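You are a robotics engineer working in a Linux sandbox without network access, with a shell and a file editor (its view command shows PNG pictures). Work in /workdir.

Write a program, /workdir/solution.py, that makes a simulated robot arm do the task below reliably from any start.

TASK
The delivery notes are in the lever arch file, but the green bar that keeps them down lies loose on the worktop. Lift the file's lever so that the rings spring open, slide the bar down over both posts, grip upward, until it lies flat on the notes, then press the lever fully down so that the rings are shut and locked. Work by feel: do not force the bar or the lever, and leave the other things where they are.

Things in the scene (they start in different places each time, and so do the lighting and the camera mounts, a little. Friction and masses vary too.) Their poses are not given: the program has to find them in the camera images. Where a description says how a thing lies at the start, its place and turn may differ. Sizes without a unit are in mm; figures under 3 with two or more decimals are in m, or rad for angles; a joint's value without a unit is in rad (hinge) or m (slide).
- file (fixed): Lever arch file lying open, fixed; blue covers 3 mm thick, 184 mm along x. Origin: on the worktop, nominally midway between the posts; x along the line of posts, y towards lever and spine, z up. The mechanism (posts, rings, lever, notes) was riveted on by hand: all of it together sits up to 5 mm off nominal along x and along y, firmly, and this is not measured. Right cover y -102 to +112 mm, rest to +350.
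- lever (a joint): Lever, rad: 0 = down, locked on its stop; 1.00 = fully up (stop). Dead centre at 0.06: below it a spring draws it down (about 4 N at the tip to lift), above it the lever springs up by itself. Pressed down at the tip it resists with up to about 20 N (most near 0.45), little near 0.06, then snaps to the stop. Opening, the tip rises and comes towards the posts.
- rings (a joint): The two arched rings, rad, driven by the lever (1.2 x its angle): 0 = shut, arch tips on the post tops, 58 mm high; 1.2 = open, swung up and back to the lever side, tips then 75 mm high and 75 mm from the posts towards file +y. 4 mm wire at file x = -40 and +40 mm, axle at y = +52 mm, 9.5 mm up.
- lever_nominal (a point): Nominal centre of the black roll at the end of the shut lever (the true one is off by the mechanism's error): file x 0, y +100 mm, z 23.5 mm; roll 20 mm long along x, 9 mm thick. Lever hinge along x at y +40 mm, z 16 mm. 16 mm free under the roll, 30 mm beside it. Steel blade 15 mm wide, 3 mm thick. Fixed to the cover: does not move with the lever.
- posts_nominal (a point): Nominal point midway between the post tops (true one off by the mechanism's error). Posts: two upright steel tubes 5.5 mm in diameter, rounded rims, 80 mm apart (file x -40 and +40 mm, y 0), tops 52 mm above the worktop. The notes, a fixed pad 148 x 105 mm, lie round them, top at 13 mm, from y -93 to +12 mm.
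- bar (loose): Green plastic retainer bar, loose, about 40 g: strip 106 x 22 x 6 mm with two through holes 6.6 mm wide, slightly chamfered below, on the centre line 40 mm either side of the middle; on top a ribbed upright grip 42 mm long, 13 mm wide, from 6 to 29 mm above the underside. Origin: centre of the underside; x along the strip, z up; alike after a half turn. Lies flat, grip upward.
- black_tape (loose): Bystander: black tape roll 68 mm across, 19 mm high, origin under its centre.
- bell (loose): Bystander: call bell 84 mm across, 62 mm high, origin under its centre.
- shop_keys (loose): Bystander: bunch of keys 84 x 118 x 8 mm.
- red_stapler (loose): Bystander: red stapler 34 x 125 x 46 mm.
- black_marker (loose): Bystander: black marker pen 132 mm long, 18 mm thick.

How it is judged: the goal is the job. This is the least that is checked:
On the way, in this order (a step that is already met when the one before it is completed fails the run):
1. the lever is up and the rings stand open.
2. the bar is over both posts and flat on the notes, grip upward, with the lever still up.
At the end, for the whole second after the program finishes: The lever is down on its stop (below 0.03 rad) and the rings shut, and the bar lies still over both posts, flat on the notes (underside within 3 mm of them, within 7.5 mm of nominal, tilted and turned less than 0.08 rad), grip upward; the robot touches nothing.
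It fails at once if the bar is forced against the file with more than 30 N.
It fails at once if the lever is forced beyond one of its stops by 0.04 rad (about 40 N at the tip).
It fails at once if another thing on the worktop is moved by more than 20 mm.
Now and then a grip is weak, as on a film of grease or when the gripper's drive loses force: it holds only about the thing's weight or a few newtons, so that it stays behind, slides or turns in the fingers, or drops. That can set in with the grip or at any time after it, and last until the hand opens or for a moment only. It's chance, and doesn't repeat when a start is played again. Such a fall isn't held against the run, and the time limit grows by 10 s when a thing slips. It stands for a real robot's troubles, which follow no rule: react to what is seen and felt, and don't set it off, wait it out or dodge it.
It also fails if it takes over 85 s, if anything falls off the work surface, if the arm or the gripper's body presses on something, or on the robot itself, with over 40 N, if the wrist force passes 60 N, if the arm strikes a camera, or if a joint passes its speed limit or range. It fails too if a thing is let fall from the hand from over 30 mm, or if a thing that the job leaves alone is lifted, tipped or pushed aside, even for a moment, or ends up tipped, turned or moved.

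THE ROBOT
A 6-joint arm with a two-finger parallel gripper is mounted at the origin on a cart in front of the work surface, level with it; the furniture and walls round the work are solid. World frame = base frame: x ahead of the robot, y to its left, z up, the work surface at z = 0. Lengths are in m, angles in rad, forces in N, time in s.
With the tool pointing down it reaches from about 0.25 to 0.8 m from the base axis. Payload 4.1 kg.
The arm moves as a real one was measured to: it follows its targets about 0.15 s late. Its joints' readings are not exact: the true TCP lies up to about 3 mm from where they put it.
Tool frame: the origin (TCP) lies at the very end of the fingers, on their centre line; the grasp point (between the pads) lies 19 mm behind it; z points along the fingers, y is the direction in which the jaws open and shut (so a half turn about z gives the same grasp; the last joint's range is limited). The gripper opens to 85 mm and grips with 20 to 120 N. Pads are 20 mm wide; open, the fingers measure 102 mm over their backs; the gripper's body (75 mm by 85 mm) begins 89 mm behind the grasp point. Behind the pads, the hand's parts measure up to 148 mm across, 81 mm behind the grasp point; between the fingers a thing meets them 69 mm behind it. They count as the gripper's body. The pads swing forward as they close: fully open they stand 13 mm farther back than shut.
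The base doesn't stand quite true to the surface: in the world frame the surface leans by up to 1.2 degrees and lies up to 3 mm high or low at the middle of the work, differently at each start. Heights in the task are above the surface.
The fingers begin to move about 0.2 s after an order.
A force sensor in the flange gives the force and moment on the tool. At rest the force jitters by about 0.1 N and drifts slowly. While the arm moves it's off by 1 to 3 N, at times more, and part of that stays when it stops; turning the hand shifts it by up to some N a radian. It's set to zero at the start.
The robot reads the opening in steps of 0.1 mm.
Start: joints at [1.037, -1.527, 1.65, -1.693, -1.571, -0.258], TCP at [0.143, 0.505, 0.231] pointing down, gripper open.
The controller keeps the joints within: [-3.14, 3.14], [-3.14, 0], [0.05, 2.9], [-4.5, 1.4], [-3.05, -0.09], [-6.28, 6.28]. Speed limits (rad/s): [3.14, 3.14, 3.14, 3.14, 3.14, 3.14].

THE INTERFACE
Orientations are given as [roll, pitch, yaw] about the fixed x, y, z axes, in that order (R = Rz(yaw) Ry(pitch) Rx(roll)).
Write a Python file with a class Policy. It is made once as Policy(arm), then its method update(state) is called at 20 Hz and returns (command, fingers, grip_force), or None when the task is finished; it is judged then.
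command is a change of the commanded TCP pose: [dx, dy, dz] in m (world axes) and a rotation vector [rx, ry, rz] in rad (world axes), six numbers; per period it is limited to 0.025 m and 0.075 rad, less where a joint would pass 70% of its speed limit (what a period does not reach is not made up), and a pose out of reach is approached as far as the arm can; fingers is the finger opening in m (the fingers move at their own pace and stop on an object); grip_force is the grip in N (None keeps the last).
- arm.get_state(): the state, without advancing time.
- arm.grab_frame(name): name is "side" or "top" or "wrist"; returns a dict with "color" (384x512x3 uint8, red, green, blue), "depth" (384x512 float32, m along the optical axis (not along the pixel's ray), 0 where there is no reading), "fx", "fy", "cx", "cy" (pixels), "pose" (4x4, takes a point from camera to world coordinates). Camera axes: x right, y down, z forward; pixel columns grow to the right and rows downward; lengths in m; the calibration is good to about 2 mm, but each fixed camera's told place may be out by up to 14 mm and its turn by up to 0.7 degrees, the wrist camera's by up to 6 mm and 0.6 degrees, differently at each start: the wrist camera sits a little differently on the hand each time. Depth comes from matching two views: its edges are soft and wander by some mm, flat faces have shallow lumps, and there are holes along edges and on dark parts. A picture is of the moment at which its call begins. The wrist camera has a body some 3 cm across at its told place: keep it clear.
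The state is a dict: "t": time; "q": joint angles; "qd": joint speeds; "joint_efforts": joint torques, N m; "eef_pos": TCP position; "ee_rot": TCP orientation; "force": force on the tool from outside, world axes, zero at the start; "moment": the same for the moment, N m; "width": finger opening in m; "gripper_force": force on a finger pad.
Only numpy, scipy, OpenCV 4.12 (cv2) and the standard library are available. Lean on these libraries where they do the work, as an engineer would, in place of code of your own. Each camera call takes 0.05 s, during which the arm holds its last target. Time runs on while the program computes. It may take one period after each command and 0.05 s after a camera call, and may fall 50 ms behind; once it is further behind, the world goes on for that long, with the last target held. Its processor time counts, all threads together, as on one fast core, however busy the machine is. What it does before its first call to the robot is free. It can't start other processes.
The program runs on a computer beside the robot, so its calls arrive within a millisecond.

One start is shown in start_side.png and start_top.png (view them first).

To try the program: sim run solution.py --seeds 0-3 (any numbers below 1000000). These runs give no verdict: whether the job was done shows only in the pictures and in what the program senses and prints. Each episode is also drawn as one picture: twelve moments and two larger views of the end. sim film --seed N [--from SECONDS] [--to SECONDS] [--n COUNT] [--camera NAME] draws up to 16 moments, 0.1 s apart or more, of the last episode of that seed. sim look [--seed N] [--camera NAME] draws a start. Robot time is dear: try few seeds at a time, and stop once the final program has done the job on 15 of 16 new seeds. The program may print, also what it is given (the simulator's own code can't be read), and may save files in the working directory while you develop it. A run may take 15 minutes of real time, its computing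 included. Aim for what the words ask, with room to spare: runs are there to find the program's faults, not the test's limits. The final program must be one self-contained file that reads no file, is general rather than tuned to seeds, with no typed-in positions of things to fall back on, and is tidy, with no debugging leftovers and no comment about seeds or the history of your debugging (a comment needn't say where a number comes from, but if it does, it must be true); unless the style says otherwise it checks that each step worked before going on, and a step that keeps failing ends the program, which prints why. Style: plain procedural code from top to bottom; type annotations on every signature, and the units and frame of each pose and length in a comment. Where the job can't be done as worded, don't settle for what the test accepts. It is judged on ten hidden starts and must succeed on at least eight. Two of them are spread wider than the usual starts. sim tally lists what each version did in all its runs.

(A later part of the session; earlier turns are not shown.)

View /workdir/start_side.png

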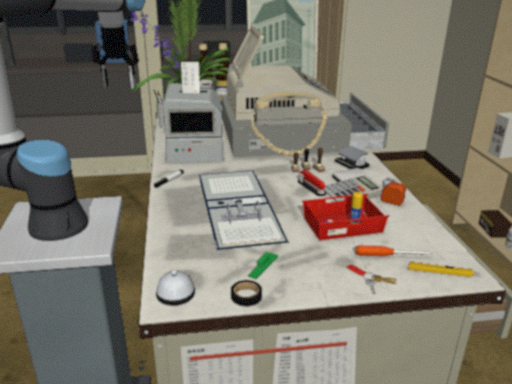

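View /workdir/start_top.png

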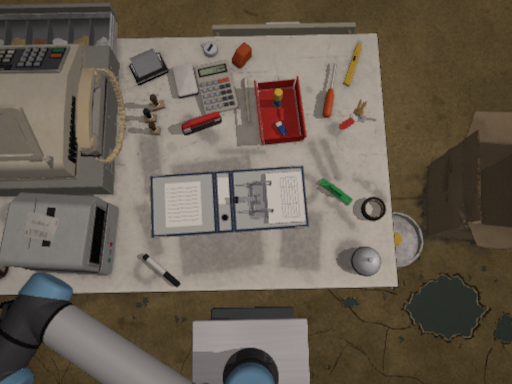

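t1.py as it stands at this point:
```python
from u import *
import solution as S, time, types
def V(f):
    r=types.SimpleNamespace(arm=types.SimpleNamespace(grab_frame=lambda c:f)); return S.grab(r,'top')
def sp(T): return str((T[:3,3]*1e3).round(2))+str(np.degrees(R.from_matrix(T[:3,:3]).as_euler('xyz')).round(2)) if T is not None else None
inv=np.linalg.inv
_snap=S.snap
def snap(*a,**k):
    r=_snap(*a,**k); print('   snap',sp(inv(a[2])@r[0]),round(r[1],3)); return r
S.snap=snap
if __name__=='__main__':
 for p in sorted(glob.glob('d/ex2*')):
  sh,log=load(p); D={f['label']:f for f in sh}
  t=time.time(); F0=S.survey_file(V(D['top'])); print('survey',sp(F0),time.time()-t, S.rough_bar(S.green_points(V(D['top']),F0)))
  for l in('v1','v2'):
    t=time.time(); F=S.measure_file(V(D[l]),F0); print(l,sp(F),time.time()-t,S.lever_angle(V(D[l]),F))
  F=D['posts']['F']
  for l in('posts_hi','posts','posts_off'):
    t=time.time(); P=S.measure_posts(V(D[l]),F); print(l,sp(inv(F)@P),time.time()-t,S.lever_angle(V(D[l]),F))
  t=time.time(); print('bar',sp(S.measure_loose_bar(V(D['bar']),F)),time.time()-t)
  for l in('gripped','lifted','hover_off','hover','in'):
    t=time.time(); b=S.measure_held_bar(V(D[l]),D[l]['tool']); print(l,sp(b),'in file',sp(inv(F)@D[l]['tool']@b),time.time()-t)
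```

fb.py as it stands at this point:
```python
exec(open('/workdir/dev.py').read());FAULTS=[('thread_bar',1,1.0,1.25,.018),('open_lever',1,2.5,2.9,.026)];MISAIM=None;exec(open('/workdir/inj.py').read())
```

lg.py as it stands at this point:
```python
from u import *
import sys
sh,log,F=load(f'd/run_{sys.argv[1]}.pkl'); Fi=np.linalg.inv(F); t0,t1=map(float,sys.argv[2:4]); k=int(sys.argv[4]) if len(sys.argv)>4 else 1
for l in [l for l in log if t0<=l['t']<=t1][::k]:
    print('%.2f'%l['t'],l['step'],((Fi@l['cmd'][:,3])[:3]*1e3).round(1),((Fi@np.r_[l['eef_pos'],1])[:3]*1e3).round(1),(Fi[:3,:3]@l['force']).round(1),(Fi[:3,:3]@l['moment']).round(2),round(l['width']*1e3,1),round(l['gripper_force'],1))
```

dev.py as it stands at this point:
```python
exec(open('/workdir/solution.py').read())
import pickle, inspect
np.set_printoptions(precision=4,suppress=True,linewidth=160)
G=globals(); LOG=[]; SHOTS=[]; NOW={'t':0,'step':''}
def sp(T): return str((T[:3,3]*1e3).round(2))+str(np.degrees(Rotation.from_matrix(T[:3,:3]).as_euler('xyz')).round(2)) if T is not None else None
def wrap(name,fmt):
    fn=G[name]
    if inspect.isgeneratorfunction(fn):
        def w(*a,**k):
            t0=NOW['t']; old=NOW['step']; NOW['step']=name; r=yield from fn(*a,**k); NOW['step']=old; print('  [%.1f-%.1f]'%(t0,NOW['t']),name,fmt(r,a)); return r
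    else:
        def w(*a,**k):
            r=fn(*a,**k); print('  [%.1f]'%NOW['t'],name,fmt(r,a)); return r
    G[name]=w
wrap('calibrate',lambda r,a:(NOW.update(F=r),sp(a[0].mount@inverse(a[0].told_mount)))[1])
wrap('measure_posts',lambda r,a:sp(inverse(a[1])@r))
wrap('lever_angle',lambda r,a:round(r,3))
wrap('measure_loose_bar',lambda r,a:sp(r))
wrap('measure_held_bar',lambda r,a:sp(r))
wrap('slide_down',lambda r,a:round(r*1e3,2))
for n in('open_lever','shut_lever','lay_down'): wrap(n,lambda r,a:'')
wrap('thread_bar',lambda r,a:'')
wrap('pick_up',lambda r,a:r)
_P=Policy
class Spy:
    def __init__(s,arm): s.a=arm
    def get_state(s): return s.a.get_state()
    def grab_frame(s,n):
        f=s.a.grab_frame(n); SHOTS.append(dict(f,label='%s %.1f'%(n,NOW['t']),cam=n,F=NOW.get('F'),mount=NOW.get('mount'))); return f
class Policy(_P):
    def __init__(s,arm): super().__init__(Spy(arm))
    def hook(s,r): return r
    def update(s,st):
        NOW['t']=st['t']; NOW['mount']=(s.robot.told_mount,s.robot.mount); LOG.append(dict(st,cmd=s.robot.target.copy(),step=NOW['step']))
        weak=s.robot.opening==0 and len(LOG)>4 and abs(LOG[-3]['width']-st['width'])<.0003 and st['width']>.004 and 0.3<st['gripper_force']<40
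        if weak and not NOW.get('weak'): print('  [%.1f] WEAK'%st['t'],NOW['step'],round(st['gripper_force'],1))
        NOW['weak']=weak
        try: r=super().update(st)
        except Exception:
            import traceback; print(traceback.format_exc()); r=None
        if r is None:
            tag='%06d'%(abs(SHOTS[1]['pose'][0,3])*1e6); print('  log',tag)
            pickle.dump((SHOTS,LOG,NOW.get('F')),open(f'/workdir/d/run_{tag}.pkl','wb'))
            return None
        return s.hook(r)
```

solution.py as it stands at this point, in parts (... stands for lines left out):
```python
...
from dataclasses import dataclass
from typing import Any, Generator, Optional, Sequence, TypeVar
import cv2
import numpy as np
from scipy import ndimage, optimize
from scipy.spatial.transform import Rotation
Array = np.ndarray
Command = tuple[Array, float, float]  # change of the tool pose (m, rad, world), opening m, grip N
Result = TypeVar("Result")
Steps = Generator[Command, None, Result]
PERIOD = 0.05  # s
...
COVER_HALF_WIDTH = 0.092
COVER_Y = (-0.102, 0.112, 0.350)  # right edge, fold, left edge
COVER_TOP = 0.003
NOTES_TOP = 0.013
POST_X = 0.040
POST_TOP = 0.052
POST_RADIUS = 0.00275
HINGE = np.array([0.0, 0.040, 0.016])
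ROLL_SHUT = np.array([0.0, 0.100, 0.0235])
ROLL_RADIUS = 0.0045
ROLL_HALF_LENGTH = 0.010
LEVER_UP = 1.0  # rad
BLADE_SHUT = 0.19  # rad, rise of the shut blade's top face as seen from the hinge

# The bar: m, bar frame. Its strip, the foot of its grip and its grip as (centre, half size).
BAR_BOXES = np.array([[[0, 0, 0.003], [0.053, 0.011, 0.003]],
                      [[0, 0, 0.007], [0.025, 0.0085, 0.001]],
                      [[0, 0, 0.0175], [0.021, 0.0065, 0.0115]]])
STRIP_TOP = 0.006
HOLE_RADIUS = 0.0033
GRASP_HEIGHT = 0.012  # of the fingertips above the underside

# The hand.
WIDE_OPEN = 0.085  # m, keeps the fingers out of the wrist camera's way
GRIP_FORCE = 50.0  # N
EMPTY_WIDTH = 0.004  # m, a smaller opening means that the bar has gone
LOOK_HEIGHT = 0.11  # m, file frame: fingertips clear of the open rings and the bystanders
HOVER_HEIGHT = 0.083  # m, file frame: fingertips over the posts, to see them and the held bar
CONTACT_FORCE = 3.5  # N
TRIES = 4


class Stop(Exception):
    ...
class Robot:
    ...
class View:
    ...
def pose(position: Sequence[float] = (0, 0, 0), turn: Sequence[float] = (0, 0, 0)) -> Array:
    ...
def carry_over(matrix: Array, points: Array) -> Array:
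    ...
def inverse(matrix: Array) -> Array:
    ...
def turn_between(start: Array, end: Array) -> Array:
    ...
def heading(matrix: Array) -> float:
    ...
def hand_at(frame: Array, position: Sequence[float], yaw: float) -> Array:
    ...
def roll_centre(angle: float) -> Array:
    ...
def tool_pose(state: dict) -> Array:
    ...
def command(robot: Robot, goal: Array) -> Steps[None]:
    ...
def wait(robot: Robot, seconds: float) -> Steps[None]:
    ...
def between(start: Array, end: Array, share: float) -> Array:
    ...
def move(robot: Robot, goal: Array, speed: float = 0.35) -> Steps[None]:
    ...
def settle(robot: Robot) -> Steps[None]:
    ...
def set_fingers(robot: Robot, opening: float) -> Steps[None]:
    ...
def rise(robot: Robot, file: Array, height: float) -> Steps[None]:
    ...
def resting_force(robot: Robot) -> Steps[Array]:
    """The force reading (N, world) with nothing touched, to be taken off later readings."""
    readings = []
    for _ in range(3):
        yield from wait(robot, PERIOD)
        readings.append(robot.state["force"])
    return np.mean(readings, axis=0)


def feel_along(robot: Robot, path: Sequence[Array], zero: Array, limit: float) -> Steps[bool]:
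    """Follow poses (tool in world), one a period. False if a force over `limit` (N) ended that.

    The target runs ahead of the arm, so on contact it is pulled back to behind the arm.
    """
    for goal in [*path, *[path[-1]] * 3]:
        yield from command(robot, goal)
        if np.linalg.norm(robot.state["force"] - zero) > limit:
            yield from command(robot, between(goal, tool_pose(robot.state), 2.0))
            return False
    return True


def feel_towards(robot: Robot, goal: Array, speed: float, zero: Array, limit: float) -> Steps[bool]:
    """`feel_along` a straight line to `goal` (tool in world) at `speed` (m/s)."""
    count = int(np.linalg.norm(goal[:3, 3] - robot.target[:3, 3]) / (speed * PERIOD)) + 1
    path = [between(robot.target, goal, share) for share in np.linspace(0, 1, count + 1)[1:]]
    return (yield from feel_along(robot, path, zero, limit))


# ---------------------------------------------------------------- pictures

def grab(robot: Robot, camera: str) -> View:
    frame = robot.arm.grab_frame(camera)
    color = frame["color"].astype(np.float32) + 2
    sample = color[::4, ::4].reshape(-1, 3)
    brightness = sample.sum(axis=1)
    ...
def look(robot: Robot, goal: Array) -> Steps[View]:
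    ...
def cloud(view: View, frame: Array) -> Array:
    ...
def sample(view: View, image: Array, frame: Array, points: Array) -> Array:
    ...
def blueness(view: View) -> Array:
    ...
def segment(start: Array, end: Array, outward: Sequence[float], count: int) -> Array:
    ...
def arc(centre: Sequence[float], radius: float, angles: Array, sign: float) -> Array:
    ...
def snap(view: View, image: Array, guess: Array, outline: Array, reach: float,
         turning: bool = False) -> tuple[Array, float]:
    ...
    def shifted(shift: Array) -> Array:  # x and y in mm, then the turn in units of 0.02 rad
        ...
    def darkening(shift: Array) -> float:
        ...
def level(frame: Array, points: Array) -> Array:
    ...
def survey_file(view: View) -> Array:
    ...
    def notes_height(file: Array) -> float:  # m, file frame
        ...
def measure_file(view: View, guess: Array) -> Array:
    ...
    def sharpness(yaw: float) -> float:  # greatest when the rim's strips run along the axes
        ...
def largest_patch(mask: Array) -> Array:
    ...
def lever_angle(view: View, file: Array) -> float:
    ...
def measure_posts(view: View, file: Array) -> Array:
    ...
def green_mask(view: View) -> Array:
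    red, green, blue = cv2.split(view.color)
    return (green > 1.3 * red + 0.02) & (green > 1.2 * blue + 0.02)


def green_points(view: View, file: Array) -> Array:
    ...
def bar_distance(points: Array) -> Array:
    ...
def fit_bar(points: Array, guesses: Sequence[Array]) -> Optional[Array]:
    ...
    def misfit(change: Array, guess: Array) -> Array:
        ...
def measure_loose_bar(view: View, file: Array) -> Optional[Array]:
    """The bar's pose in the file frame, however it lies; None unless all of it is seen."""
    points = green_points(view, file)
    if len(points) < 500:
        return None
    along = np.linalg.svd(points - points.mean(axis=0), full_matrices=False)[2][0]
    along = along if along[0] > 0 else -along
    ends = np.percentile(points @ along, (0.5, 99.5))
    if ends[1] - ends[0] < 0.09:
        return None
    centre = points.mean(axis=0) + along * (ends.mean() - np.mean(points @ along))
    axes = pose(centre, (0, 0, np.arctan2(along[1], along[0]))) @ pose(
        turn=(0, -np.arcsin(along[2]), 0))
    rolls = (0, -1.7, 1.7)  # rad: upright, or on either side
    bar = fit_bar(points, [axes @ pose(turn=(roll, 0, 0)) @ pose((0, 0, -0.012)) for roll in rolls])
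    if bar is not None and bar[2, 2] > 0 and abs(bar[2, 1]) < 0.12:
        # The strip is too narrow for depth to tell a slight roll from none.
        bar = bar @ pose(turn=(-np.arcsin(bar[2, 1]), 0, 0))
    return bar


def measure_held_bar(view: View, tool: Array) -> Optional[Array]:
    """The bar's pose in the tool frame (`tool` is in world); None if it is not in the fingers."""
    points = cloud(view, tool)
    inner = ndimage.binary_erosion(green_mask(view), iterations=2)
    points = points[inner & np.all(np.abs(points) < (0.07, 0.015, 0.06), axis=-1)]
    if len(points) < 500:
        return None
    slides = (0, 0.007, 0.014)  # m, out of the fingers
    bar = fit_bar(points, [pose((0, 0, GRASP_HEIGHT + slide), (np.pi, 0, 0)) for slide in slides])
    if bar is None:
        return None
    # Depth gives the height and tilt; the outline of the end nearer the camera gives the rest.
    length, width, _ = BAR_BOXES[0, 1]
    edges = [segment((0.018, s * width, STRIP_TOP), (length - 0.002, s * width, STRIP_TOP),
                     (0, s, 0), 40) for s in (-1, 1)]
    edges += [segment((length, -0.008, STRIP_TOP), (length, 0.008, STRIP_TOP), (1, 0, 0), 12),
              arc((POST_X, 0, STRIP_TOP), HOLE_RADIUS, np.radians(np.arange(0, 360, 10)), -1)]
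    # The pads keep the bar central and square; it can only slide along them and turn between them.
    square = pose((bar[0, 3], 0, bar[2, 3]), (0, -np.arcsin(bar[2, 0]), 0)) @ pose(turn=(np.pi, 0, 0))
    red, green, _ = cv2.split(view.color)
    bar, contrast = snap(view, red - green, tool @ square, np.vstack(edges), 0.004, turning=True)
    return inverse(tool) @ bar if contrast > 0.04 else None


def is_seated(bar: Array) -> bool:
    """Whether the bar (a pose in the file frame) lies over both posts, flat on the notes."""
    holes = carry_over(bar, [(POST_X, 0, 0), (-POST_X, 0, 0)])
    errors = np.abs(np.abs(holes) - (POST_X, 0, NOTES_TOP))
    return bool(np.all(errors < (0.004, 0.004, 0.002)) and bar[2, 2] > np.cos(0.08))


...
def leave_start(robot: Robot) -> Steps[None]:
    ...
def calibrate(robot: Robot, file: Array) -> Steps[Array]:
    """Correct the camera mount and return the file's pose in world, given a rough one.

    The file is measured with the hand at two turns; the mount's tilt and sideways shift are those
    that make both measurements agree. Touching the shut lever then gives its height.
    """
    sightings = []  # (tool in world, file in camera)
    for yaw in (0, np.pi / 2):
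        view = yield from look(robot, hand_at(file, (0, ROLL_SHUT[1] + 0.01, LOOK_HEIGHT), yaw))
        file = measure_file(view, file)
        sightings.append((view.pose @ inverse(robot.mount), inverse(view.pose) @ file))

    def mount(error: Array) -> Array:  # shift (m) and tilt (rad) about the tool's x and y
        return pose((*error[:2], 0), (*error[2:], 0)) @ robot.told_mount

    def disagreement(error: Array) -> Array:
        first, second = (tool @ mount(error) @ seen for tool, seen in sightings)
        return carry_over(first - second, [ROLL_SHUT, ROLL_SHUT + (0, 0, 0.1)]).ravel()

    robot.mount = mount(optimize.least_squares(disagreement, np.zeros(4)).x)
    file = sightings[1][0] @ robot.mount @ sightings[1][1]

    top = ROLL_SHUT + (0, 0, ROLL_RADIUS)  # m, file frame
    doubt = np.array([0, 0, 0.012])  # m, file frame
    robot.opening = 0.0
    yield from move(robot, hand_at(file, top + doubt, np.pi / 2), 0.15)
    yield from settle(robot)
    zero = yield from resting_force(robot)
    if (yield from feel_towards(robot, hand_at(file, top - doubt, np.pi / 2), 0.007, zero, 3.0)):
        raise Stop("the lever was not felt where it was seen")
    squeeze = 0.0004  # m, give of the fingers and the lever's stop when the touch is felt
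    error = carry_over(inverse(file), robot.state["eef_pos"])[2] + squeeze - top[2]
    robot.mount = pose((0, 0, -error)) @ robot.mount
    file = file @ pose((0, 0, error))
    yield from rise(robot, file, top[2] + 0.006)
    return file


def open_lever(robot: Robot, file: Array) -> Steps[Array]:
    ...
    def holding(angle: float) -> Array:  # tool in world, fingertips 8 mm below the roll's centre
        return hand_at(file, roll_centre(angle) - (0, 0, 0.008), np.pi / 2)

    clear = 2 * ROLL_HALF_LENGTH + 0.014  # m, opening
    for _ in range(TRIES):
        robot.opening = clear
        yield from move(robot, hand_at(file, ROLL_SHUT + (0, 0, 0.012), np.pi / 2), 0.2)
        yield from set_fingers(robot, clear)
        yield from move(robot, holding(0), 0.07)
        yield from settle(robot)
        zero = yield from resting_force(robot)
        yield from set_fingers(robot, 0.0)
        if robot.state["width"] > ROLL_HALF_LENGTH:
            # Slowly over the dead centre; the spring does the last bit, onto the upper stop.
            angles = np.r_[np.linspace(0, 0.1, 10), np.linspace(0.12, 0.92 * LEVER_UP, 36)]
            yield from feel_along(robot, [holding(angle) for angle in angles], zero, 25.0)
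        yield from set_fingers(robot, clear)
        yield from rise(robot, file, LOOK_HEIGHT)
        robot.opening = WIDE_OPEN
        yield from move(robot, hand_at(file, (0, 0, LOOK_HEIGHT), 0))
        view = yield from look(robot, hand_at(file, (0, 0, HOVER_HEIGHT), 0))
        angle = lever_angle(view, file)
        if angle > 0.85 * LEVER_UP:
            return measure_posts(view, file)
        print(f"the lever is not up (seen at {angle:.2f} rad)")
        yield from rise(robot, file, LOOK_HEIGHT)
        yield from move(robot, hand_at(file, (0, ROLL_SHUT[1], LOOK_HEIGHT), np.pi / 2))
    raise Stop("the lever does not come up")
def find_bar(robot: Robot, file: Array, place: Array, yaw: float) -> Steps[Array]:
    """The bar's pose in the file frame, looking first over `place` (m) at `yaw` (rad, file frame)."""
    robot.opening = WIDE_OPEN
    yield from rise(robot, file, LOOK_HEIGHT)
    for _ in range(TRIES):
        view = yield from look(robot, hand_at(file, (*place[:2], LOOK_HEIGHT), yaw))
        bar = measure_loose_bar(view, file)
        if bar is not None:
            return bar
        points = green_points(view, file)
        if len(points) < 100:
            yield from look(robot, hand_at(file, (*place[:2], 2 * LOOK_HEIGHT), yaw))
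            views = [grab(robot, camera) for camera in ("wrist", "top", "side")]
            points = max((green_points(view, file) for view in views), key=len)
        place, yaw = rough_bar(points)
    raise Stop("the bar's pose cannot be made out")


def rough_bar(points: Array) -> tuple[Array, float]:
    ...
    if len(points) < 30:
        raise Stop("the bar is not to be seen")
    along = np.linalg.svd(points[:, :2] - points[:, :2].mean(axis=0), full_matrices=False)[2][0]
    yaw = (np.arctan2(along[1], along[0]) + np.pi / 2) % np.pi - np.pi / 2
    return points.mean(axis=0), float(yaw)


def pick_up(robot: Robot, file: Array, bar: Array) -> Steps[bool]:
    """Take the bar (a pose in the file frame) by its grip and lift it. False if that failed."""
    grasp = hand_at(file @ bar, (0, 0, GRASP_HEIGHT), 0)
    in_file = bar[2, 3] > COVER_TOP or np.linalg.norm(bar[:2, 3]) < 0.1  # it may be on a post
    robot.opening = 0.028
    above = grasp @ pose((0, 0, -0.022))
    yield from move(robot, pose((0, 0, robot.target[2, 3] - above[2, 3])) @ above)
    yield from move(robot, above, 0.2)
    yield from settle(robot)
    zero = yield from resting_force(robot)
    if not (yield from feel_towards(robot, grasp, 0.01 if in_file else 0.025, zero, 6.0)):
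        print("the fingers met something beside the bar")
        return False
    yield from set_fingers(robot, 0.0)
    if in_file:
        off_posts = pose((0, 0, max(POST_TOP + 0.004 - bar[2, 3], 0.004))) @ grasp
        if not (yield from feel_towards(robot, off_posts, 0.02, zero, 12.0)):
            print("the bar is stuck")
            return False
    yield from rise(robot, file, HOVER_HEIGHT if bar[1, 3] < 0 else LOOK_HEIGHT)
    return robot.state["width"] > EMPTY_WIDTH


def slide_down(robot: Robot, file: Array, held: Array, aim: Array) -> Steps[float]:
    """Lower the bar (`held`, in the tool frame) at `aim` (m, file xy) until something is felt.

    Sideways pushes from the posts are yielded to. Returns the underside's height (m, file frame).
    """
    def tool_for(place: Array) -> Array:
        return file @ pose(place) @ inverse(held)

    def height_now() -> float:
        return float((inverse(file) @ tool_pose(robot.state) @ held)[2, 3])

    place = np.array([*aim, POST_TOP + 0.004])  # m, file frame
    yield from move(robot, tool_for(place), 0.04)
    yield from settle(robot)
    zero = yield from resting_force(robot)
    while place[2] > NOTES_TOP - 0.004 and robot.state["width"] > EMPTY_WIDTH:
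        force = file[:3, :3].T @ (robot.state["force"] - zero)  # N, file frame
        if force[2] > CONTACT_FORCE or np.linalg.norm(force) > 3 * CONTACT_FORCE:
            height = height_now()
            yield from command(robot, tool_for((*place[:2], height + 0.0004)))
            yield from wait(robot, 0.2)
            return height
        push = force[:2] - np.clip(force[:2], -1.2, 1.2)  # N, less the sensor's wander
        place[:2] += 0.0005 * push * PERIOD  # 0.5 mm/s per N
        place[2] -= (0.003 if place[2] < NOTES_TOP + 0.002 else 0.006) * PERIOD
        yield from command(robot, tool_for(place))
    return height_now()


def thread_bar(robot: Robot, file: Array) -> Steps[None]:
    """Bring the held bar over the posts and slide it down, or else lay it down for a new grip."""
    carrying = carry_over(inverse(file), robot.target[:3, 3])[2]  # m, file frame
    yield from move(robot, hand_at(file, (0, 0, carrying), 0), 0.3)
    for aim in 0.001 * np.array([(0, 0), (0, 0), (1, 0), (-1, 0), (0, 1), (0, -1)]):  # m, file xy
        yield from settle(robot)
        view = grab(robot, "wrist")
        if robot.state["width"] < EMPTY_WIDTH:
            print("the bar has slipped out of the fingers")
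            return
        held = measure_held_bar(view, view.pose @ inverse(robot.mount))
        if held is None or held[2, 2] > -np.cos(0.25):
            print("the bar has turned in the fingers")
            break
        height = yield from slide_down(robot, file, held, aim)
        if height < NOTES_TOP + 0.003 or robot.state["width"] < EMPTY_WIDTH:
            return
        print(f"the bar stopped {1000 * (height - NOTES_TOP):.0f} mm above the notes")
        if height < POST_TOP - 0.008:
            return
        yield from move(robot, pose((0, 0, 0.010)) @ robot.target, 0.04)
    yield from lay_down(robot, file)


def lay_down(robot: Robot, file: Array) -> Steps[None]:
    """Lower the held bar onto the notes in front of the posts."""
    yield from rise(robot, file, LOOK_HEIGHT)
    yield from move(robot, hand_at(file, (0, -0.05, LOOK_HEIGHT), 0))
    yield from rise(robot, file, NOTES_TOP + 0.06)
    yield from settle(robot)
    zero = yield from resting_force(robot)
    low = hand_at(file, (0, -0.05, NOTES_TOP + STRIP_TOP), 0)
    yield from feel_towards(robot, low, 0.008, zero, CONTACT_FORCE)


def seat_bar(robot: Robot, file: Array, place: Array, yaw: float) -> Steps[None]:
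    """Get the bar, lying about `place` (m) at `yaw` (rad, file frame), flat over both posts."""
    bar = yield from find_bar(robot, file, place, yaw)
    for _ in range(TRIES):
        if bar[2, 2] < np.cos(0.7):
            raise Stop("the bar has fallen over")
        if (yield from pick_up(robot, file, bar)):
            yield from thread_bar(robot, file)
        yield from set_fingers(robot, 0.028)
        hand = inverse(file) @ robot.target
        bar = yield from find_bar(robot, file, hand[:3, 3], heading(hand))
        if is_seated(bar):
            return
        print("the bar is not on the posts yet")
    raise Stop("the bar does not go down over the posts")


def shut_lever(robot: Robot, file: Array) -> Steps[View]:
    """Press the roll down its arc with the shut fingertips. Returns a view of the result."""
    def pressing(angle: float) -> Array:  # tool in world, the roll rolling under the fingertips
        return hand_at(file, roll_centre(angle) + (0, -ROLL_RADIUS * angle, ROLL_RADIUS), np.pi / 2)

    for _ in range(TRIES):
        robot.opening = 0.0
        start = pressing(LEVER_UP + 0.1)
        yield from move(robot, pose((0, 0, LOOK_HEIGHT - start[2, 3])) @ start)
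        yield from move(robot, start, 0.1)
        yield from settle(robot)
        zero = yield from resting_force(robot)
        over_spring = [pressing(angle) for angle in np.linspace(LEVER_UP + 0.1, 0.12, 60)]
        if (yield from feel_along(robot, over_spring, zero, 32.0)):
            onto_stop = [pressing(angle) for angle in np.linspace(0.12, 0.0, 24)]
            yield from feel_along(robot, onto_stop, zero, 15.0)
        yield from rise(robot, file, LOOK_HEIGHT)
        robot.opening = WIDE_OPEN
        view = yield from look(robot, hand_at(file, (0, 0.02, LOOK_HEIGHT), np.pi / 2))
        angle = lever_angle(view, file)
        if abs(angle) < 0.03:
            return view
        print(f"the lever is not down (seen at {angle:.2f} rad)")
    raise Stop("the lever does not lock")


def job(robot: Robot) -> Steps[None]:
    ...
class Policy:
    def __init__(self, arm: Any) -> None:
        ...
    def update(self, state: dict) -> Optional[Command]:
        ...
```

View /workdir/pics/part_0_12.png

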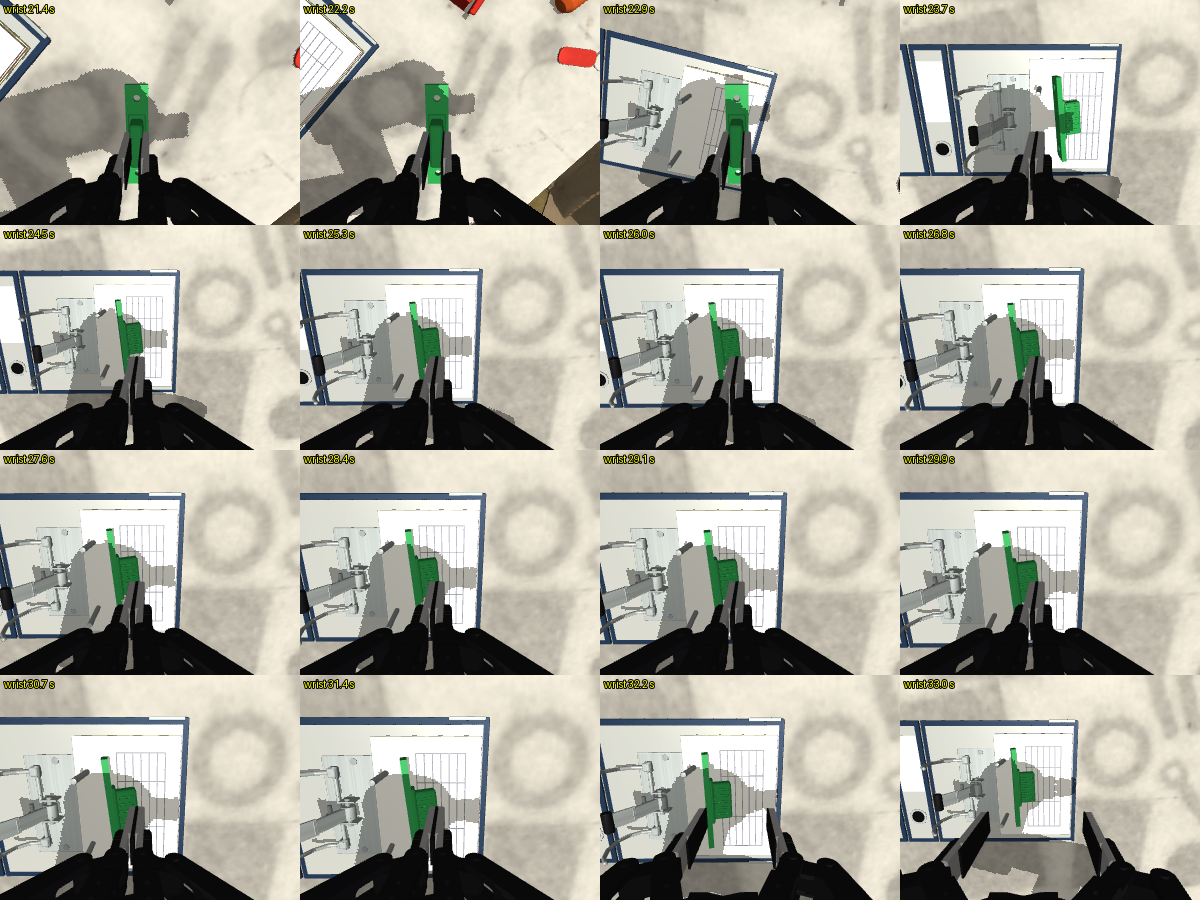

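```bash
cd /workdir; python3 - <<'E'
s=open('solution.py').read()
def rep(a,b):
    global s
    assert s.count(a)==1,a
    s=s.replace(a,b)
def cut(a,b,new):
    global s
    i=s.index(a); j=s.index(b,i); s=s[:i]+new+s[j:]
rep("EMPTY_WIDTH = 0.004  # m, a smaller opening means that the bar has gone\n",
"BAR_OPENING = 0.023  # m, just clears the bar's grip\nEMPTY_WIDTH = 0.006  # m, a smaller opening means that nothing is held\n")
rep("TRIES = 4","LAY_PLACE = (0.0, -0.060)  # m, file xy: room for the bar on the notes, in front of the posts\nTRIES = 5")
cut("def feel_along","# ---------------------------------------------------------------- pictures",'''def is_holding(robot: Robot) -> bool:
    return robot.state["width"] > EMPTY_WIDTH


def feel_along(robot: Robot, path: Sequence[Array], zero: Array, limit: float) -> Steps[bool]:
    """Follow poses (tool in world), one a period, with `zero` (N, world) as the resting force.

    Returns False if it had to stop: at a force over `limit` (N), or on losing what was held.
    The target runs ahead of the arm, so it is then pulled back to behind the arm.
    """
    was_holding = is_holding(robot)
    for goal in [*path, *[path[-1]] * 3]:
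        yield from command(robot, goal)
        lost = was_holding and not is_holding(robot)
        if lost or np.linalg.norm(robot.state["force"] - zero) > limit:
            yield from command(robot, between(goal, tool_pose(robot.state), 2.0))
            return False
    return True


def feel_towards(robot: Robot, goal: Array, speed: float, limit: float) -> Steps[bool]:
    """From rest, `feel_along` a straight line to `goal` (tool in world) at `speed` (m/s)."""
    zero = yield from resting_force(robot)
    count = int(np.linalg.norm(goal[:3, 3] - robot.target[:3, 3]) / (speed * PERIOD)) + 1
    path = [between(robot.target, goal, share) for share in np.linspace(0, 1, count + 1)[1:]]
    return (yield from feel_along(robot, path, zero, limit))


''')
rep('''    """The force reading (N, world) with nothing touched, to be taken off later readings."""''','''    """The force reading (N, world) at rest, to be taken off later readings."""''')
rep('''    zero = yield from resting_force(robot)
    if (yield from feel_towards(robot, hand_at(file, top - doubt, np.pi / 2), 0.007, zero, 3.0)):''',
'''    if (yield from feel_towards(robot, hand_at(file, top - doubt, np.pi / 2), 0.007, 3.0)):''')
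rep("if robot.state[\"width\"] > ROLL_HALF_LENGTH:","if is_holding(robot):")
rep("zero, 25.0)","zero, 17.0)")
cut("    rolls = (0, -1.7, 1.7)","    if bar is not None and bar[2, 2] > 0",'''    # Upright or on either side: its roll (rad) and the middle of what then shows (m, bar frame).
    ways = [(0, (0, 0, 0.012)), (1.75, (0, 0.0075, 0.012)), (-1.75, (0, -0.0075, 0.012))]
    bar = fit_bar(points, [axes @ pose(turn=(roll, 0, 0)) @ inverse(pose(middle))
                           for roll, middle in ways])
''')
cut("def pick_up","def slide_down",'''def close_on(robot: Robot, grasp: Array, opening: float, speed: float) -> Steps[bool]:
    """From above, feel down to `grasp` (tool in world) at `opening` (m) and `speed` (m/s); grip."""
    robot.opening = opening
    near = grasp @ pose((0, 0, -0.022))
    yield from move(robot, pose((0, 0, robot.target[2, 3] - near[2, 3])) @ near)
    yield from move(robot, near, 0.2)
    yield from settle(robot)
    if not (yield from feel_towards(robot, grasp, speed, 6.0)):
        print("the fingers met something beside the bar")
        return False
    yield from set_fingers(robot, 0.0)
    return is_holding(robot)


def pick_up(robot: Robot, file: Array, bar: Array) -> Steps[bool]:
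    """Take the upright bar (a pose in the file frame) by its grip and lift it; False on failure."""
    grasp = hand_at(file @ bar, (0, 0, GRASP_HEIGHT), 0)
    by_posts = abs(bar[0, 3]) < 0.1 and abs(bar[1, 3]) < 0.05  # it may be caught on one
    if not (yield from close_on(robot, grasp, BAR_OPENING, 0.01 if by_posts else 0.025)):
        return False
    if by_posts:
        off_posts = pose(file[:3, 2] * max(POST_TOP + 0.004 - bar[2, 3], 0.004)) @ grasp
        if not (yield from feel_towards(robot, off_posts, 0.015, 10.0)):
            print("the bar does not come away from the posts")
            return False
    # From in front of the posts there is no need to clear the open rings.
    yield from rise(robot, file, HOVER_HEIGHT if bar[1, 3] < 0 else LOOK_HEIGHT)
    return is_holding(robot)


def stand_up(robot: Robot, file: Array, bar: Array) -> Steps[None]:
    """Set the bar (a pose in the file frame), which lies on its side, upright on the notes.

    The hand leans over the grip, takes it by its ends and swings across to lean the other way.
    """
    if bar[2, 1] < 0:
        bar = bar @ pose(turn=(0, 0, np.pi))  # now its y points up
    hold = hand_at(pose((0, 0.0005, 0.016), (-1.0, 0, 0)), (0, 0, 0), np.pi / 2)  # tool in bar
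    grasp = file @ bar @ hold
    opening = 0.054  # m
    if bar[2, 1] < 0.6 or not hand_fits(grab(robot, "wrist"), file, grasp, opening):
        raise Stop("the bar has fallen over where the hand cannot take it")
    # Turning from and to yaw 0 keeps the last joint from winding up.
    above = hand_at(file, (*bar[:2, 3], LOOK_HEIGHT), 0)
    yield from move(robot, above)
    if not (yield from close_on(robot, grasp, opening, 0.012)):
        return
    yield from rise(robot, file, LOOK_HEIGHT)
    if abs(heading(inverse(file) @ grasp) - np.pi / 2) > np.pi / 2:
        yield from move(robot, above)

    def nearly_upright(height: float) -> Array:  # tool in world, by the underside's height (m)
        return file @ pose((*LAY_PLACE, height), (0.22, 0, 0)) @ hold

    yield from move(robot, nearly_upright(LOOK_HEIGHT - 0.015))
    if is_holding(robot):
        yield from move(robot, nearly_upright(NOTES_TOP + 0.015), 0.15)
        yield from settle(robot)
        yield from feel_towards(robot, nearly_upright(NOTES_TOP), 0.006, CONTACT_FORCE)
        yield from set_fingers(robot, opening)


''')
rep('''def is_seated(''','''def hand_fits(view: View, file: Array, tool: Array, opening: float) -> bool:
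    """Whether the hand, at `tool` (in world) and `opening` (m), is clear of all but the bar."""
    points = cloud(view, file)
    others = (points[..., 2] < 0.1) & ~ndimage.binary_dilation(green_mask(view), iterations=3)
    x, y, z = carry_over(inverse(tool) @ file, points[others]).T
    behind = [0.004, 0.04, 0.10, 0.11]  # m behind the fingertips: pads, links, knuckles, body
    half_x = np.interp(-z, behind, [0.010, 0.014, 0.025, 0.045], left=0)
    half_y = np.interp(-z, behind, [opening / 2 + 0.009, opening / 2 + 0.02, 0.076, 0.05])
    return np.count_nonzero((np.abs(x) < half_x) & (np.abs(y) < half_y)) < 20


def is_seated(''')
rep("while place[2] > NOTES_TOP - 0.004 and robot.state[\"width\"] > EMPTY_WIDTH:","while place[2] > NOTES_TOP - 0.003 and is_holding(robot):")
cut('''        view = grab(robot, "wrist")
        if robot.state["width"] <''',"        print(f\"the bar stopped",'''        view = grab(robot, "wrist")
        held = measure_held_bar(view, view.pose @ inverse(robot.mount))
        if held is None or held[2, 2] > -np.cos(0.25):
            print("the bar has slipped")
            break
        height = yield from slide_down(robot, file, held, aim)
        if height < NOTES_TOP + 0.003 or not is_holding(robot):
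            return
''')
cut("def lay_down","def shut_lever",'''def lay_down(robot: Robot, file: Array) -> Steps[None]:
    """Lower the bar, if it is still held, onto the notes in front of the posts."""
    yield from rise(robot, file, LOOK_HEIGHT)
    yield from move(robot, hand_at(file, (*LAY_PLACE, LOOK_HEIGHT), 0))
    if is_holding(robot):
        yield from rise(robot, file, NOTES_TOP + 0.06)  # clear even if the bar hangs end down
        yield from settle(robot)
    if is_holding(robot):
        low = hand_at(file, (*LAY_PLACE, NOTES_TOP + STRIP_TOP), 0)
        yield from feel_towards(robot, low, 0.007, CONTACT_FORCE)


def seat_bar(robot: Robot, file: Array, place: Array, yaw: float) -> Steps[None]:
    """Get the bar, lying about `place` (m) at `yaw` (rad, file frame), flat over both posts."""
    bar = yield from find_bar(robot, file, place, yaw)
    for _ in range(TRIES):
        if bar[2, 2] < np.cos(0.7):
            print("the bar has fallen over")
            yield from stand_up(robot, file, bar)
            yaw = 0.0
        else:
            if (yield from pick_up(robot, file, bar)):
                yield from thread_bar(robot, file)
            yield from set_fingers(robot, BAR_OPENING)
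            yaw = heading(inverse(file) @ robot.target)
        bar = yield from find_bar(robot, file, (inverse(file) @ robot.target)[:3, 3], yaw)
        if is_seated(bar):
            return
        print("the bar is not on the posts yet")
    raise Stop("the bar does not go down over the posts")


''')
rep('''    robot.opening = WIDE_OPEN
    yield from rise(robot, file, LOOK_HEIGHT)
    for _ in range(TRIES):
''','''    yield from rise(robot, file, LOOK_HEIGHT)
    yield from set_fingers(robot, WIDE_OPEN)
    for _ in range(TRIES):
''')
open('solution.py','w').write(s)
d=open('dev.py').read().replace("'lay_down')","'lay_down','stand_up')").replace("wrap('pick_up'","wrap('hand_fits',lambda r,a:r)\nwrap('pick_up'");open('dev.py','w').write(d)
E
cat > t2.py <<'E'
from t1 import *
S.snap=_snap
from scipy import ndimage as ndi
def VW(f):
    v=V(f)
    if f['cam']=='wrist' and f['mount']: v.pose=v.pose@inv(f['mount'][0])@f['mount'][1]
    return v
if __name__=='__main__':
  sh,log,F=load('d/run_198917.pkl'); v=VW(sh[-1]); print(sp(S.measure_loose_bar(v,F)))
  for p in sorted(glob.glob('d/run_*')):
    sh,log,F=load(p); v=V(sh[1]); P=S.cloud(v,F); low=(P[...,2]>-.03)&(P[...,2]<.13); r,g,b=cv2.split(v.color); out=[]
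    for k1,k2 in((1.3,1.2),(1.2,1.12)):
        m=(g>k1*r+.02)&(g>k2*b+.02)&low; lab,n=ndi.label(ndi.binary_dilation(m,iterations=4)); out.append(sorted(np.bincount(lab[m])[1:].tolist())[::-1][:3])
    cs=[]
    def sn(*a,**k):
        r=_snap(*a,**k); cs.append(round(r[1],2)); return r
    S.snap=sn
    F0=S.survey_file(v); S.measure_file(V(sh[2]),F0); S.measure_posts(VW(sh[4]),F)
    w=VW(sh[5]); r,g,b=cv2.split(w.color); m=ndi.binary_erosion(S.largest_patch(S.green_mask(w)),iterations=2)
    print(p[-10:],out,'coarse err',sp(inv(F)@F0),cs,'g/r',np.percentile((g/r)[m],[2,50]).round(2),'g/b',np.percentile((g/b)[m],[2,50]).round(2))
E
python3 t2.py
```

```text
Traceback (most recent call last):
  File "/workdir/t2.py", line 2, in <module>
    S.snap=_snap
           ^^^^^
NameError: name '_snap' is not defined. Did you mean: 'snap'?
```

```bash
cd /workdir; sed -i 's/^from t1 import \*/from t1 import *\nfrom t1 import _snap/' t2.py; python3 t2.py
```

```text
[  3.13 -13.33  24.57][103.57  -0.2    0.99]
198917.pkl [[266, 3], [277, 4]] coarse err [ 1.38  7.97 -1.17][ 0.72 -0.25  0.2 ] [np.float64(0.33), np.float64(0.37), np.float64(0.38)] g/r [2.76 4.5 ] g/b [1.62 1.95]
202669.pkl [[289, 3], [303, 8]] coarse err [-20.04  -2.88  -3.33][0.23 0.42 0.1 ] [np.float64(0.37), np.float64(0.27), np.float64(0.28)] g/r [3.52 5.  ] g/b [1.83 1.98]
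216225.pkl [[266, 2], [273, 6]] coarse err [-1.87 -7.95  2.73][-0.25  0.21  0.5 ] [np.float64(0.19), np.float64(0.12), np.float64(0.11)] g/r [2.7  4.36] g/b [1.66 2.04]
217042.pkl [[254, 4], [268, 7]] coarse err [ -5.12  -1.43 -10.71][ 0.26  0.08 -1.2 ] [np.float64(0.35), np.float64(0.41), np.float64(0.42)] g/r [2.81 3.94] g/b [1.75 1.99]
222532.pkl [[277, 4], [285, 6]] coarse err [ 1.14 -5.01  1.94][ 0.35 -0.52 -1.  ] [np.float64(0.15), np.float64(0.23), np.float64(0.36)] g/r [3.03 5.02] g/b [1.78 2.02]
224211.pkl [[253, 2], [263, 6]] coarse err [ 9.62 -1.46  8.48][ 0.58 -0.14 -0.6 ] [np.float64(0.3), np.float64(0.38), np.float64(0.35)] g/r [2.43 2.99] g/b [1.6  1.77]
224741.pkl [[265, 2], [274, 5]] coarse err [ 2.21 -5.95  4.87][ 0.34  0.02 -0.1 ] [np.float64(0.32), np.float64(0.37), np.float64(0.24)] g/r [2.99 4.05] g/b [1.82 2.05]
240391.pkl [[257, 4], [274, 7]] coarse err [-5.5   1.12  1.23][-0.07 -0.19 -0.8 ] [np.float64(0.45), np.float64(0.39), np.float64(0.29)] g/r [3.21 4.93] g/b [1.89 2.12]
246359.pkl [[246, 2], [258, 5]] coarse err [ 8.13 -4.64  1.73][ 0.31  0.25 -1.9 ] [np.float64(0.27), np.float64(0.4), np.float64(0.35)] g/r [2.93 4.4 ] g/b [1.74 2.  ]
248448.pkl [[242, 2], [260, 4]] coarse err [-4.71  7.6  -4.7 ][0.87 0.23 0.3 ] [np.float64(0.32), np.float64(0.38), np.float64(0.28)] g/r [2.95 3.99] g/b [1.71 1.95]
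255297.pkl [[252, 3], [267, 9]] coarse err [ -9.91  -5.03 -13.86][ 0.37  0.37 -1.  ] [np.float64(0.14), np.float64(0.33), np.float64(0.18)] g/r [1.79 2.58] g/b [1.59 1.87]
255922.pkl [[268, 1], [290, 3]] coarse err [10.49  7.75  8.5 ][ 0.52 -0.54 -1.  ] [np.float64(0.27), np.float64(0.13), np.float64(0.18)] g/r [2.02 2.53] g/b [1.57 1.71]
258001.pkl [[266, 3], [290, 3]] coarse err [-7.9  23.09 -8.41][ 0.79  0.02 -0.7 ] [np.float64(0.25), np.float64(0.3), np.float64(0.31)] g/r [1.88 2.78] g/b [1.6  1.89]
```

```bash
cd /workdir; mk(){ echo "exec(open('/workdir/dev.py').read());FAULTS=$2;MISAIM=$3;exec(open('/workdir/inj.py').read())" > $1.py; }
mk fd "[('thread_bar',1,1.05,1.3,.018),('open_lever',1,2.0,2.3,.026)]" None
sim run fb.py --seeds 12; sim run fd.py --seeds 1,4
```

```text
seed 12: ran (27.14 s, 0.14 s of it while the program computed)
  peaks (forces smoothed over 0.04 s; joint_speed as a share of its limit): {'wrist_N': 4.75, 'joint_speed': 0.52}
  printed:
      [0.9-9.0] calibrate [-1.9  -0.27  2.4 ][-0.26  0.09 -0.  ]
      [15.9] lever_angle 1.0
      [15.9] measure_posts [-0.22  0.02 -0.  ][0.   0.   0.03]
      [9.0-15.9] open_lever 
      [18.0] measure_loose_bar [  80.65 -220.33   -0.92][ 0.    0.21 45.84]
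      [18.0-21.5] pick_up True
      [23.1] measure_held_bar None
    the bar has slipped
      [23.1-23.8] lay_down 
      [21.5-23.8] thread_bar 
      [25.7] measure_loose_bar [ -1.6  -16.28  24.43][103.01  -0.07   0.12]
    the bar is not on the posts yet
    the bar has fallen over
      [25.7] hand_fits False
    stopped: the bar has fallen over where the hand cannot take it
      log 198917
seed 12 drawn, picture: /workdir/pics/film_20_12.png
1 run
seed 1: ran (37.0 s, 0.25 s of it while the program computed)
  peaks (forces smoothed over 0.04 s; joint_speed as a share of its limit): {'wrist_N': 18.7, 'joint_speed': 0.42}
  printed:
      [0.9-9.0] calibrate [ 2.18  3.52 -0.02][-0.11  0.15 -0.  ]
      [15.8] lever_angle 0.996
      [15.8] measure_posts [-1.18  0.03 -0.  ][0.   0.   0.06]
      [9.0-15.8] open_lever 
      [17.9] measure_loose_bar [  64.77 -211.86   -0.58][  0.     0.11 -20.46]
      [17.9-21.4] pick_up True
      [22.9] measure_held_bar [-0.61 -0.55 70.45][-180.     -0.62   -0.03]
      [22.9-24.9] slide_down 55.97
      [21.4-24.9] thread_bar 
      [26.9] measure_loose_bar [-1.    0.35 12.83][-0.    0.03  0.24]
      [35.6] lever_angle -0.009
      [26.9-35.6] shut_lever 
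      [35.6] measure_loose_bar [-0.83  0.46 13.02][ 0.    0.19 -0.43]
    done: the bar is on the notes and the rings are locked
      log 258001
seed 4: ran (36.33 s, 0.28 s of it while the program computed)
  peaks (forces smoothed over 0.04 s; joint_speed as a share of its limit): {'wrist_N': 17.88, 'joint_speed': 0.41}
  printed:
      [0.9-8.4] calibrate [-0.97 -0.95 -6.03][-0.17  0.33 -0.  ]
      [15.3] lever_angle 0.995
      [15.3] measure_posts [-1.32 -0.31  0.  ][ 0.    0.   -0.12]
      [8.4-15.3] open_lever 
      [17.3] measure_loose_bar [  96.04 -192.52   -1.2 ][  0.     0.11 -26.61]
      [17.3-20.8] pick_up True
      [22.3] measure_held_bar [ 0.37  0.2  69.17][180.     0.85  -0.14]
      [22.3-24.2] slide_down 55.98
      [20.8-24.2] thread_bar 
      [26.3] measure_loose_bar [-0.03 -0.09 12.56][0.   0.02 0.4 ]
      [34.9] lever_angle -0.011
      [26.3-34.9] shut_lever 
      [34.9] measure_loose_bar [ 0.14  0.19 12.75][ 0.   -0.03  0.39]
    done: the bar is on the notes and the rings are locked
      log 255297
seed 1 drawn, picture: /workdir/pics/film_22_1.png
seed 4 drawn, picture: /workdir/pics/film_22_4.png
2 run
```

```bash
cd /workdir; python3 lg.py 258001 10.9 12.6 1; cat > t3.py <<'E'
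from t2 import *
sh,log,F=load('d/run_198917.pkl'); v=VW(sh[-1]); bar=S.measure_loose_bar(v,F)
hold = S.hand_at(S.pose((0, 0.0005, 0.016), (-1.0, 0, 0)), (0, 0, 0), np.pi / 2)
tool=F@bar@hold; print(sp(bar@hold)); opening=.054
P=S.cloud(v,F); x,y,z=np.moveaxis(S.cloud(v,tool),-1,0)
others = (P[..., 2] < 0.1) & ~ndi.binary_dilation(S.green_mask(v), iterations=3)
behind = [0.004, 0.04, 0.10, 0.11]
hx = np.interp(-z, behind, [0.010, 0.014, 0.025, 0.045], left=0)
hy = np.interp(-z, behind, [opening / 2 + 0.009, opening / 2 + 0.02, 0.076, 0.05])
m=others&(abs(x)<hx)&(abs(y)<hy); print(m.sum(),P[m][::5]); im=bgr(sh[-1]); im[m]=(0,0,255); cv2.imwrite('m.png',up(im,2))
E
python3 t3.py
```

View /workdir/m.png

```text
10.93 open_lever [  0.  100.   15.5] [  0.  100.   15.6] [-0.6  2.4  5.4] [ 0.38  0.6  -0.04] 15.7 52.6
10.98 open_lever [  0.  100.   15.5] [  0.  100.   15.6] [-0.4  2.4  4.7] [ 0.34  0.58 -0.03] 15.7 52.6
11.03 open_lever [  0.  100.   15.5] [  0.  100.   15.6] [-0.2  2.6  4.6] [ 0.33  0.56 -0.03] 15.7 52.5
11.08 open_lever [ 0.  99.9 16.2] [  0.  100.   15.6] [-0.5  2.6  4.8] [ 0.32  0.54 -0.03] 15.7 52.5
11.13 open_lever [ 0.  99.8 16.8] [ -0.  100.   15.7] [0.  2.2 3.3] [ 0.26  0.44 -0.02] 15.7 52.4
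11.18 open_lever [ 0.  99.7 17.5] [ -0.1 100.   16. ] [ 0.8  1.7 -0. ] [ 0.14  0.21 -0.02] 15.7 52.2
11.23 open_lever [ 0.  99.6 18.2] [-0.2 99.9 16.3] [1.4 1.  0.2] [-0.01 -0.02 -0.02] 21.6 0.0
11.28 open_lever [ 0.  99.5 18.8] [-0.1 99.8 17. ] [1.7 1.1 0.2] [-0.   -0.03 -0.02] 25.8 0.0
11.33 open_lever [ 0.  99.4 19.5] [-0.  99.7 17.6] [1.5 1.6 0. ] [ 0.02 -0.04 -0.02] 25.9 0.0
11.38 open_lever [ 0.  99.2 20.1] [ 0.  99.6 18.3] [1.9 1.3 0.1] [ 0.01 -0.03 -0.02] 25.9 0.0
11.43 open_lever [ 0.  99.1 20.8] [ 0.  99.5 18.9] [ 1.2  1.3 -0.3] [ 0.01 -0.02 -0.02] 25.9 0.0
11.48 open_lever [ 0.  99.  21.5] [ 0.  99.3 19.6] [ 1.7  1.2 -0.1] [ 0.01 -0.03 -0.02] 25.9 0.0
11.53 open_lever [ 0.  98.7 22.6] [ 0.  99.2 20.2] [1.7 1.  0.1] [ 0.06  0.13 -0.03] 20.0 0.5
11.58 open_lever [ 0.  98.3 24. ] [-0.1 99.1 20.9] [ 1.6  2.2 -2.4] [ 0.23  0.05 -0.01] 15.2 52.4
11.63 open_lever [ 0.  97.9 25.3] [-0.2 99.  21.7] [ 2.1  2.2 -5. ] [ 0.28 -0.32 -0.01] 15.2 52.2
11.68 open_lever [ 0.  97.5 26.6] [-0.2 98.8 22.8] [ 2.   2.5 -4.8] [ 0.58 -0.29 -0.  ] 15.2 52.2
11.73 open_lever [ 0.  97.1 27.9] [-0.2 98.6 24. ] [ 2.1  3.9 -3.8] [ 0.92 -0.19 -0.02] 15.2 52.3
11.78 open_lever [ 0.  96.6 29.2] [-0.2 98.3 25.2] [ 1.7  5.  -2.6] [ 1.26 -0.08 -0.02] 15.2 52.4
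11.83 open_lever [ 0.  96.1 30.5] [-0.2 98.  26.5] [ 1.1  5.9 -0.5] [ 1.59  0.03 -0.01] 15.2 52.5
11.88 open_lever [ 0.  95.6 31.8] [-0.2 97.7 27.8] [0.7 7.3 0.4] [ 1.94  0.16 -0.04] 15.2 52.6
11.93 open_lever [ 0.  95.  33.1] [-0.1 97.3 29.2] [0.7 7.9 1.9] [ 2.28  0.27 -0.02] 15.2 52.7
11.98 open_lever [ 0.  94.4 34.3] [-0.1 96.9 30.5] [0.4 8.6 2.7] [ 2.62  0.39 -0.03] 15.2 52.9
12.03 open_lever [ 0.  93.8 35.5] [-0.1 96.5 31.7] [0.2 9.8 4.1] [ 2.96  0.5  -0.04] 15.2 53.0
12.08 open_lever [ 0.  93.2 36.8] [-0.1 96.  33. ] [-0.2 10.9  4.6] [ 3.28  0.59 -0.03] 15.2 53.0
12.13 open_lever [ 0.  92.5 38. ] [-0.1 95.5 34.3] [-1.  12.1  6.4] [ 3.57  0.72 -0.03] 15.2 53.2
12.18 open_lever [ 0.  91.8 39.2] [-0.  94.9 35.6] [-1.5 13.2  8.1] [ 3.88  0.89 -0.04] 15.2 53.3
12.23 open_lever [ 0.  91.1 40.3] [-0.  94.4 36.8] [-2.2 14.6  9.7] [ 4.17  1.02 -0.03] 15.2 53.4
12.28 open_lever [ 0.  90.3 41.5] [ 0.  93.8 38.1] [-2.3 15.  10.7] [ 4.45  1.15 -0.03] 15.2 53.6
12.33 open_lever [ 0.  97.2 34.7] [ 0.1 93.2 39.2] [-2.9 14.7 12.7] [ 4.61  1.42 -0.05] 15.2 53.7
12.38 open_lever [ 0.  97.2 34.7] [ 0.2 93.6 39.1] [-3.8  8.4 10.9] [ 2.57  1.67 -0.04] 15.2 53.5
12.43 open_lever [ 0.  97.2 34.7] [ 0.1 94.6 37.6] [-2.4  0.5  7.8] [ 0.13  1.11 -0.02] 15.2 53.3
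12.48 open_lever [ 0.  97.2 34.7] [ 0.1 95.2 36.5] [-2.  -3.3  6.2] [-1.25  0.93 -0.02] 15.2 53.1
12.53 open_lever [ 0.  97.2 34.7] [ 0.  95.6 35.8] [-1.6 -5.7  5.2] [-1.96  0.88 -0.03] 15.2 53.1
12.58 open_lever [ 0.  97.2 34.7] [ 0.1 95.9 35.4] [2.9 2.2 0.9] [ 0.11 -0.22 -0.02] 21.2 0.0
[ -1.54 -31.94  21.21][-179.7   -46.22   90.04]
21 [[-0.009  -0.1141  0.081 ]
 [-0.0052 -0.1154  0.0899]
 [-0.0294 -0.1305  0.0742]
 [-0.0381 -0.1347  0.079 ]
 [-0.0345 -0.1109  0.099 ]]
```

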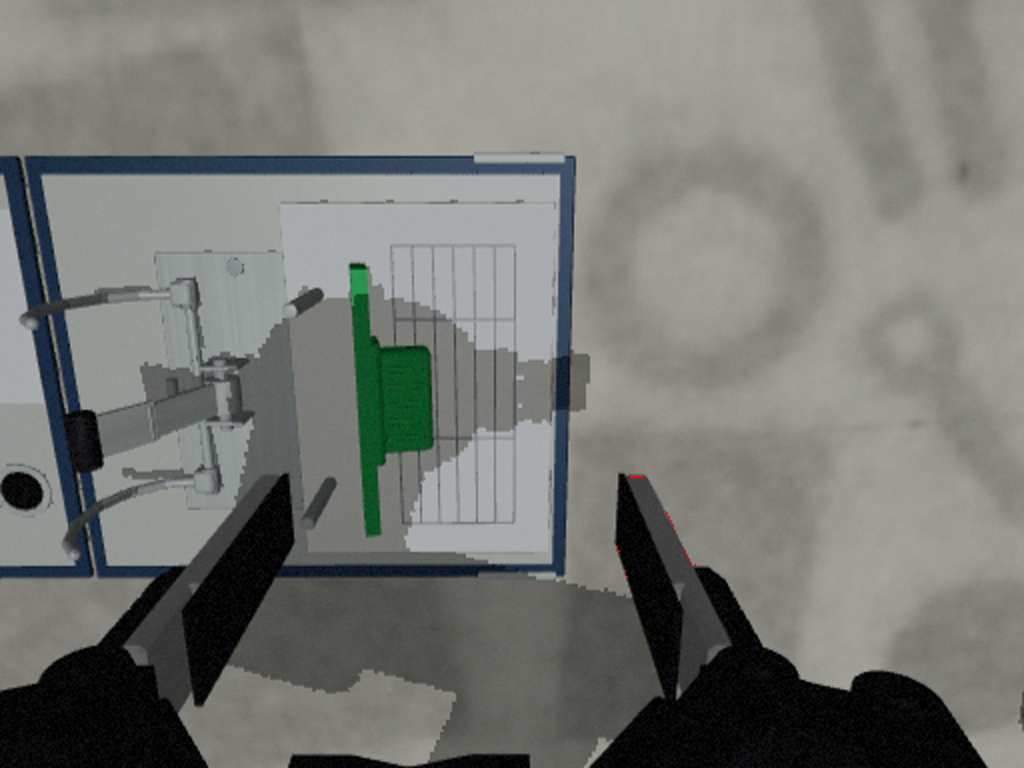

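```bash
cd /workdir; python3 - <<'E'
s=open('solution.py').read()
def rep(a,b):
    global s
    assert s.count(a)==1,a
    s=s.replace(a,b)
rep("""    others = (points[..., 2] < 0.1) & ~ndimage.binary_dilation(green_mask(view), iterations=3)
""","""    fingers = points[..., 2] > LOOK_HEIGHT - 0.005
    others = ~ndimage.binary_dilation(fingers | green_mask(view), iterations=4)
""")
rep("""    if bar is None:
        return None
    # Depth""","""    if bar is None or bar[2, 3] > BAR_HEIGHT:
        return None
    # Depth""")
rep("STRIP_TOP = 0.006\n","STRIP_TOP = 0.006\nBAR_HEIGHT = 0.029\n")
rep("if held is None or held[2, 2]","if not is_holding(robot) or held is None or held[2, 2]")
rep("(green > 1.3 * red + 0.02) & (green > 1.2 * blue + 0.02)","(green > 1.25 * red + 0.02) & (green > 1.15 * blue + 0.02)")
open('solution.py','w').write(s)
E
sim run fb.py --seeds 12
```

```text
seed 12: ran (66.3 s, 0.1 s of it while the program computed)
  peaks (forces smoothed over 0.04 s; joint_speed as a share of its limit): {'wrist_N': 11.39, 'joint_speed': 0.56}
  printed:
      [0.9-9.0] calibrate [-1.9  -0.28  2.41][-0.26  0.09 -0.  ]
      [15.9] lever_angle 1.002
      [15.9] measure_posts [-0.18  0.01 -0.  ][-0.    0.    0.04]
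      [9.0-15.9] open_lever 
      [18.0] measure_loose_bar [  80.3  -220.55   -0.92][ 0.    0.04 45.49]
      [18.0-21.5] pick_up True
      [23.1] measure_held_bar None
    the bar has slipped
      [23.1-23.8] lay_down 
      [21.5-23.8] thread_bar 
      [25.7] measure_loose_bar [ -2.78 -17.16  24.56][104.16  -0.03   7.12]
    the bar is not on the posts yet
    the bar has fallen over
      [25.7] hand_fits True
      [25.7-37.8] stand_up 
      [41.1] measure_loose_bar [ -0.73 -60.97  12.5 ][-0.    0.08  0.28]
    the bar is not on the posts yet
      [41.1-44.4] pick_up True
      [45.1] measure_held_bar [ 0.77  0.11 12.28][180.    -0.04   0.23]
      [45.1-54.1] slide_down 12.73
      [44.4-54.1] thread_bar 
      [56.3] measure_loose_bar [-0.84  0.   12.79][-0.    0.13  0.14]
      [65.0] lever_angle -0.007
      [56.3-65.0] shut_lever 
      [65.0] measure_loose_bar [-1.2   0.04 12.8 ][ 0.   -0.06 -0.57]
    done: the bar is on the notes and the rings are locked
      log 198917
seed 12 drawn, picture: /workdir/pics/film_23_12.png
1 run
```

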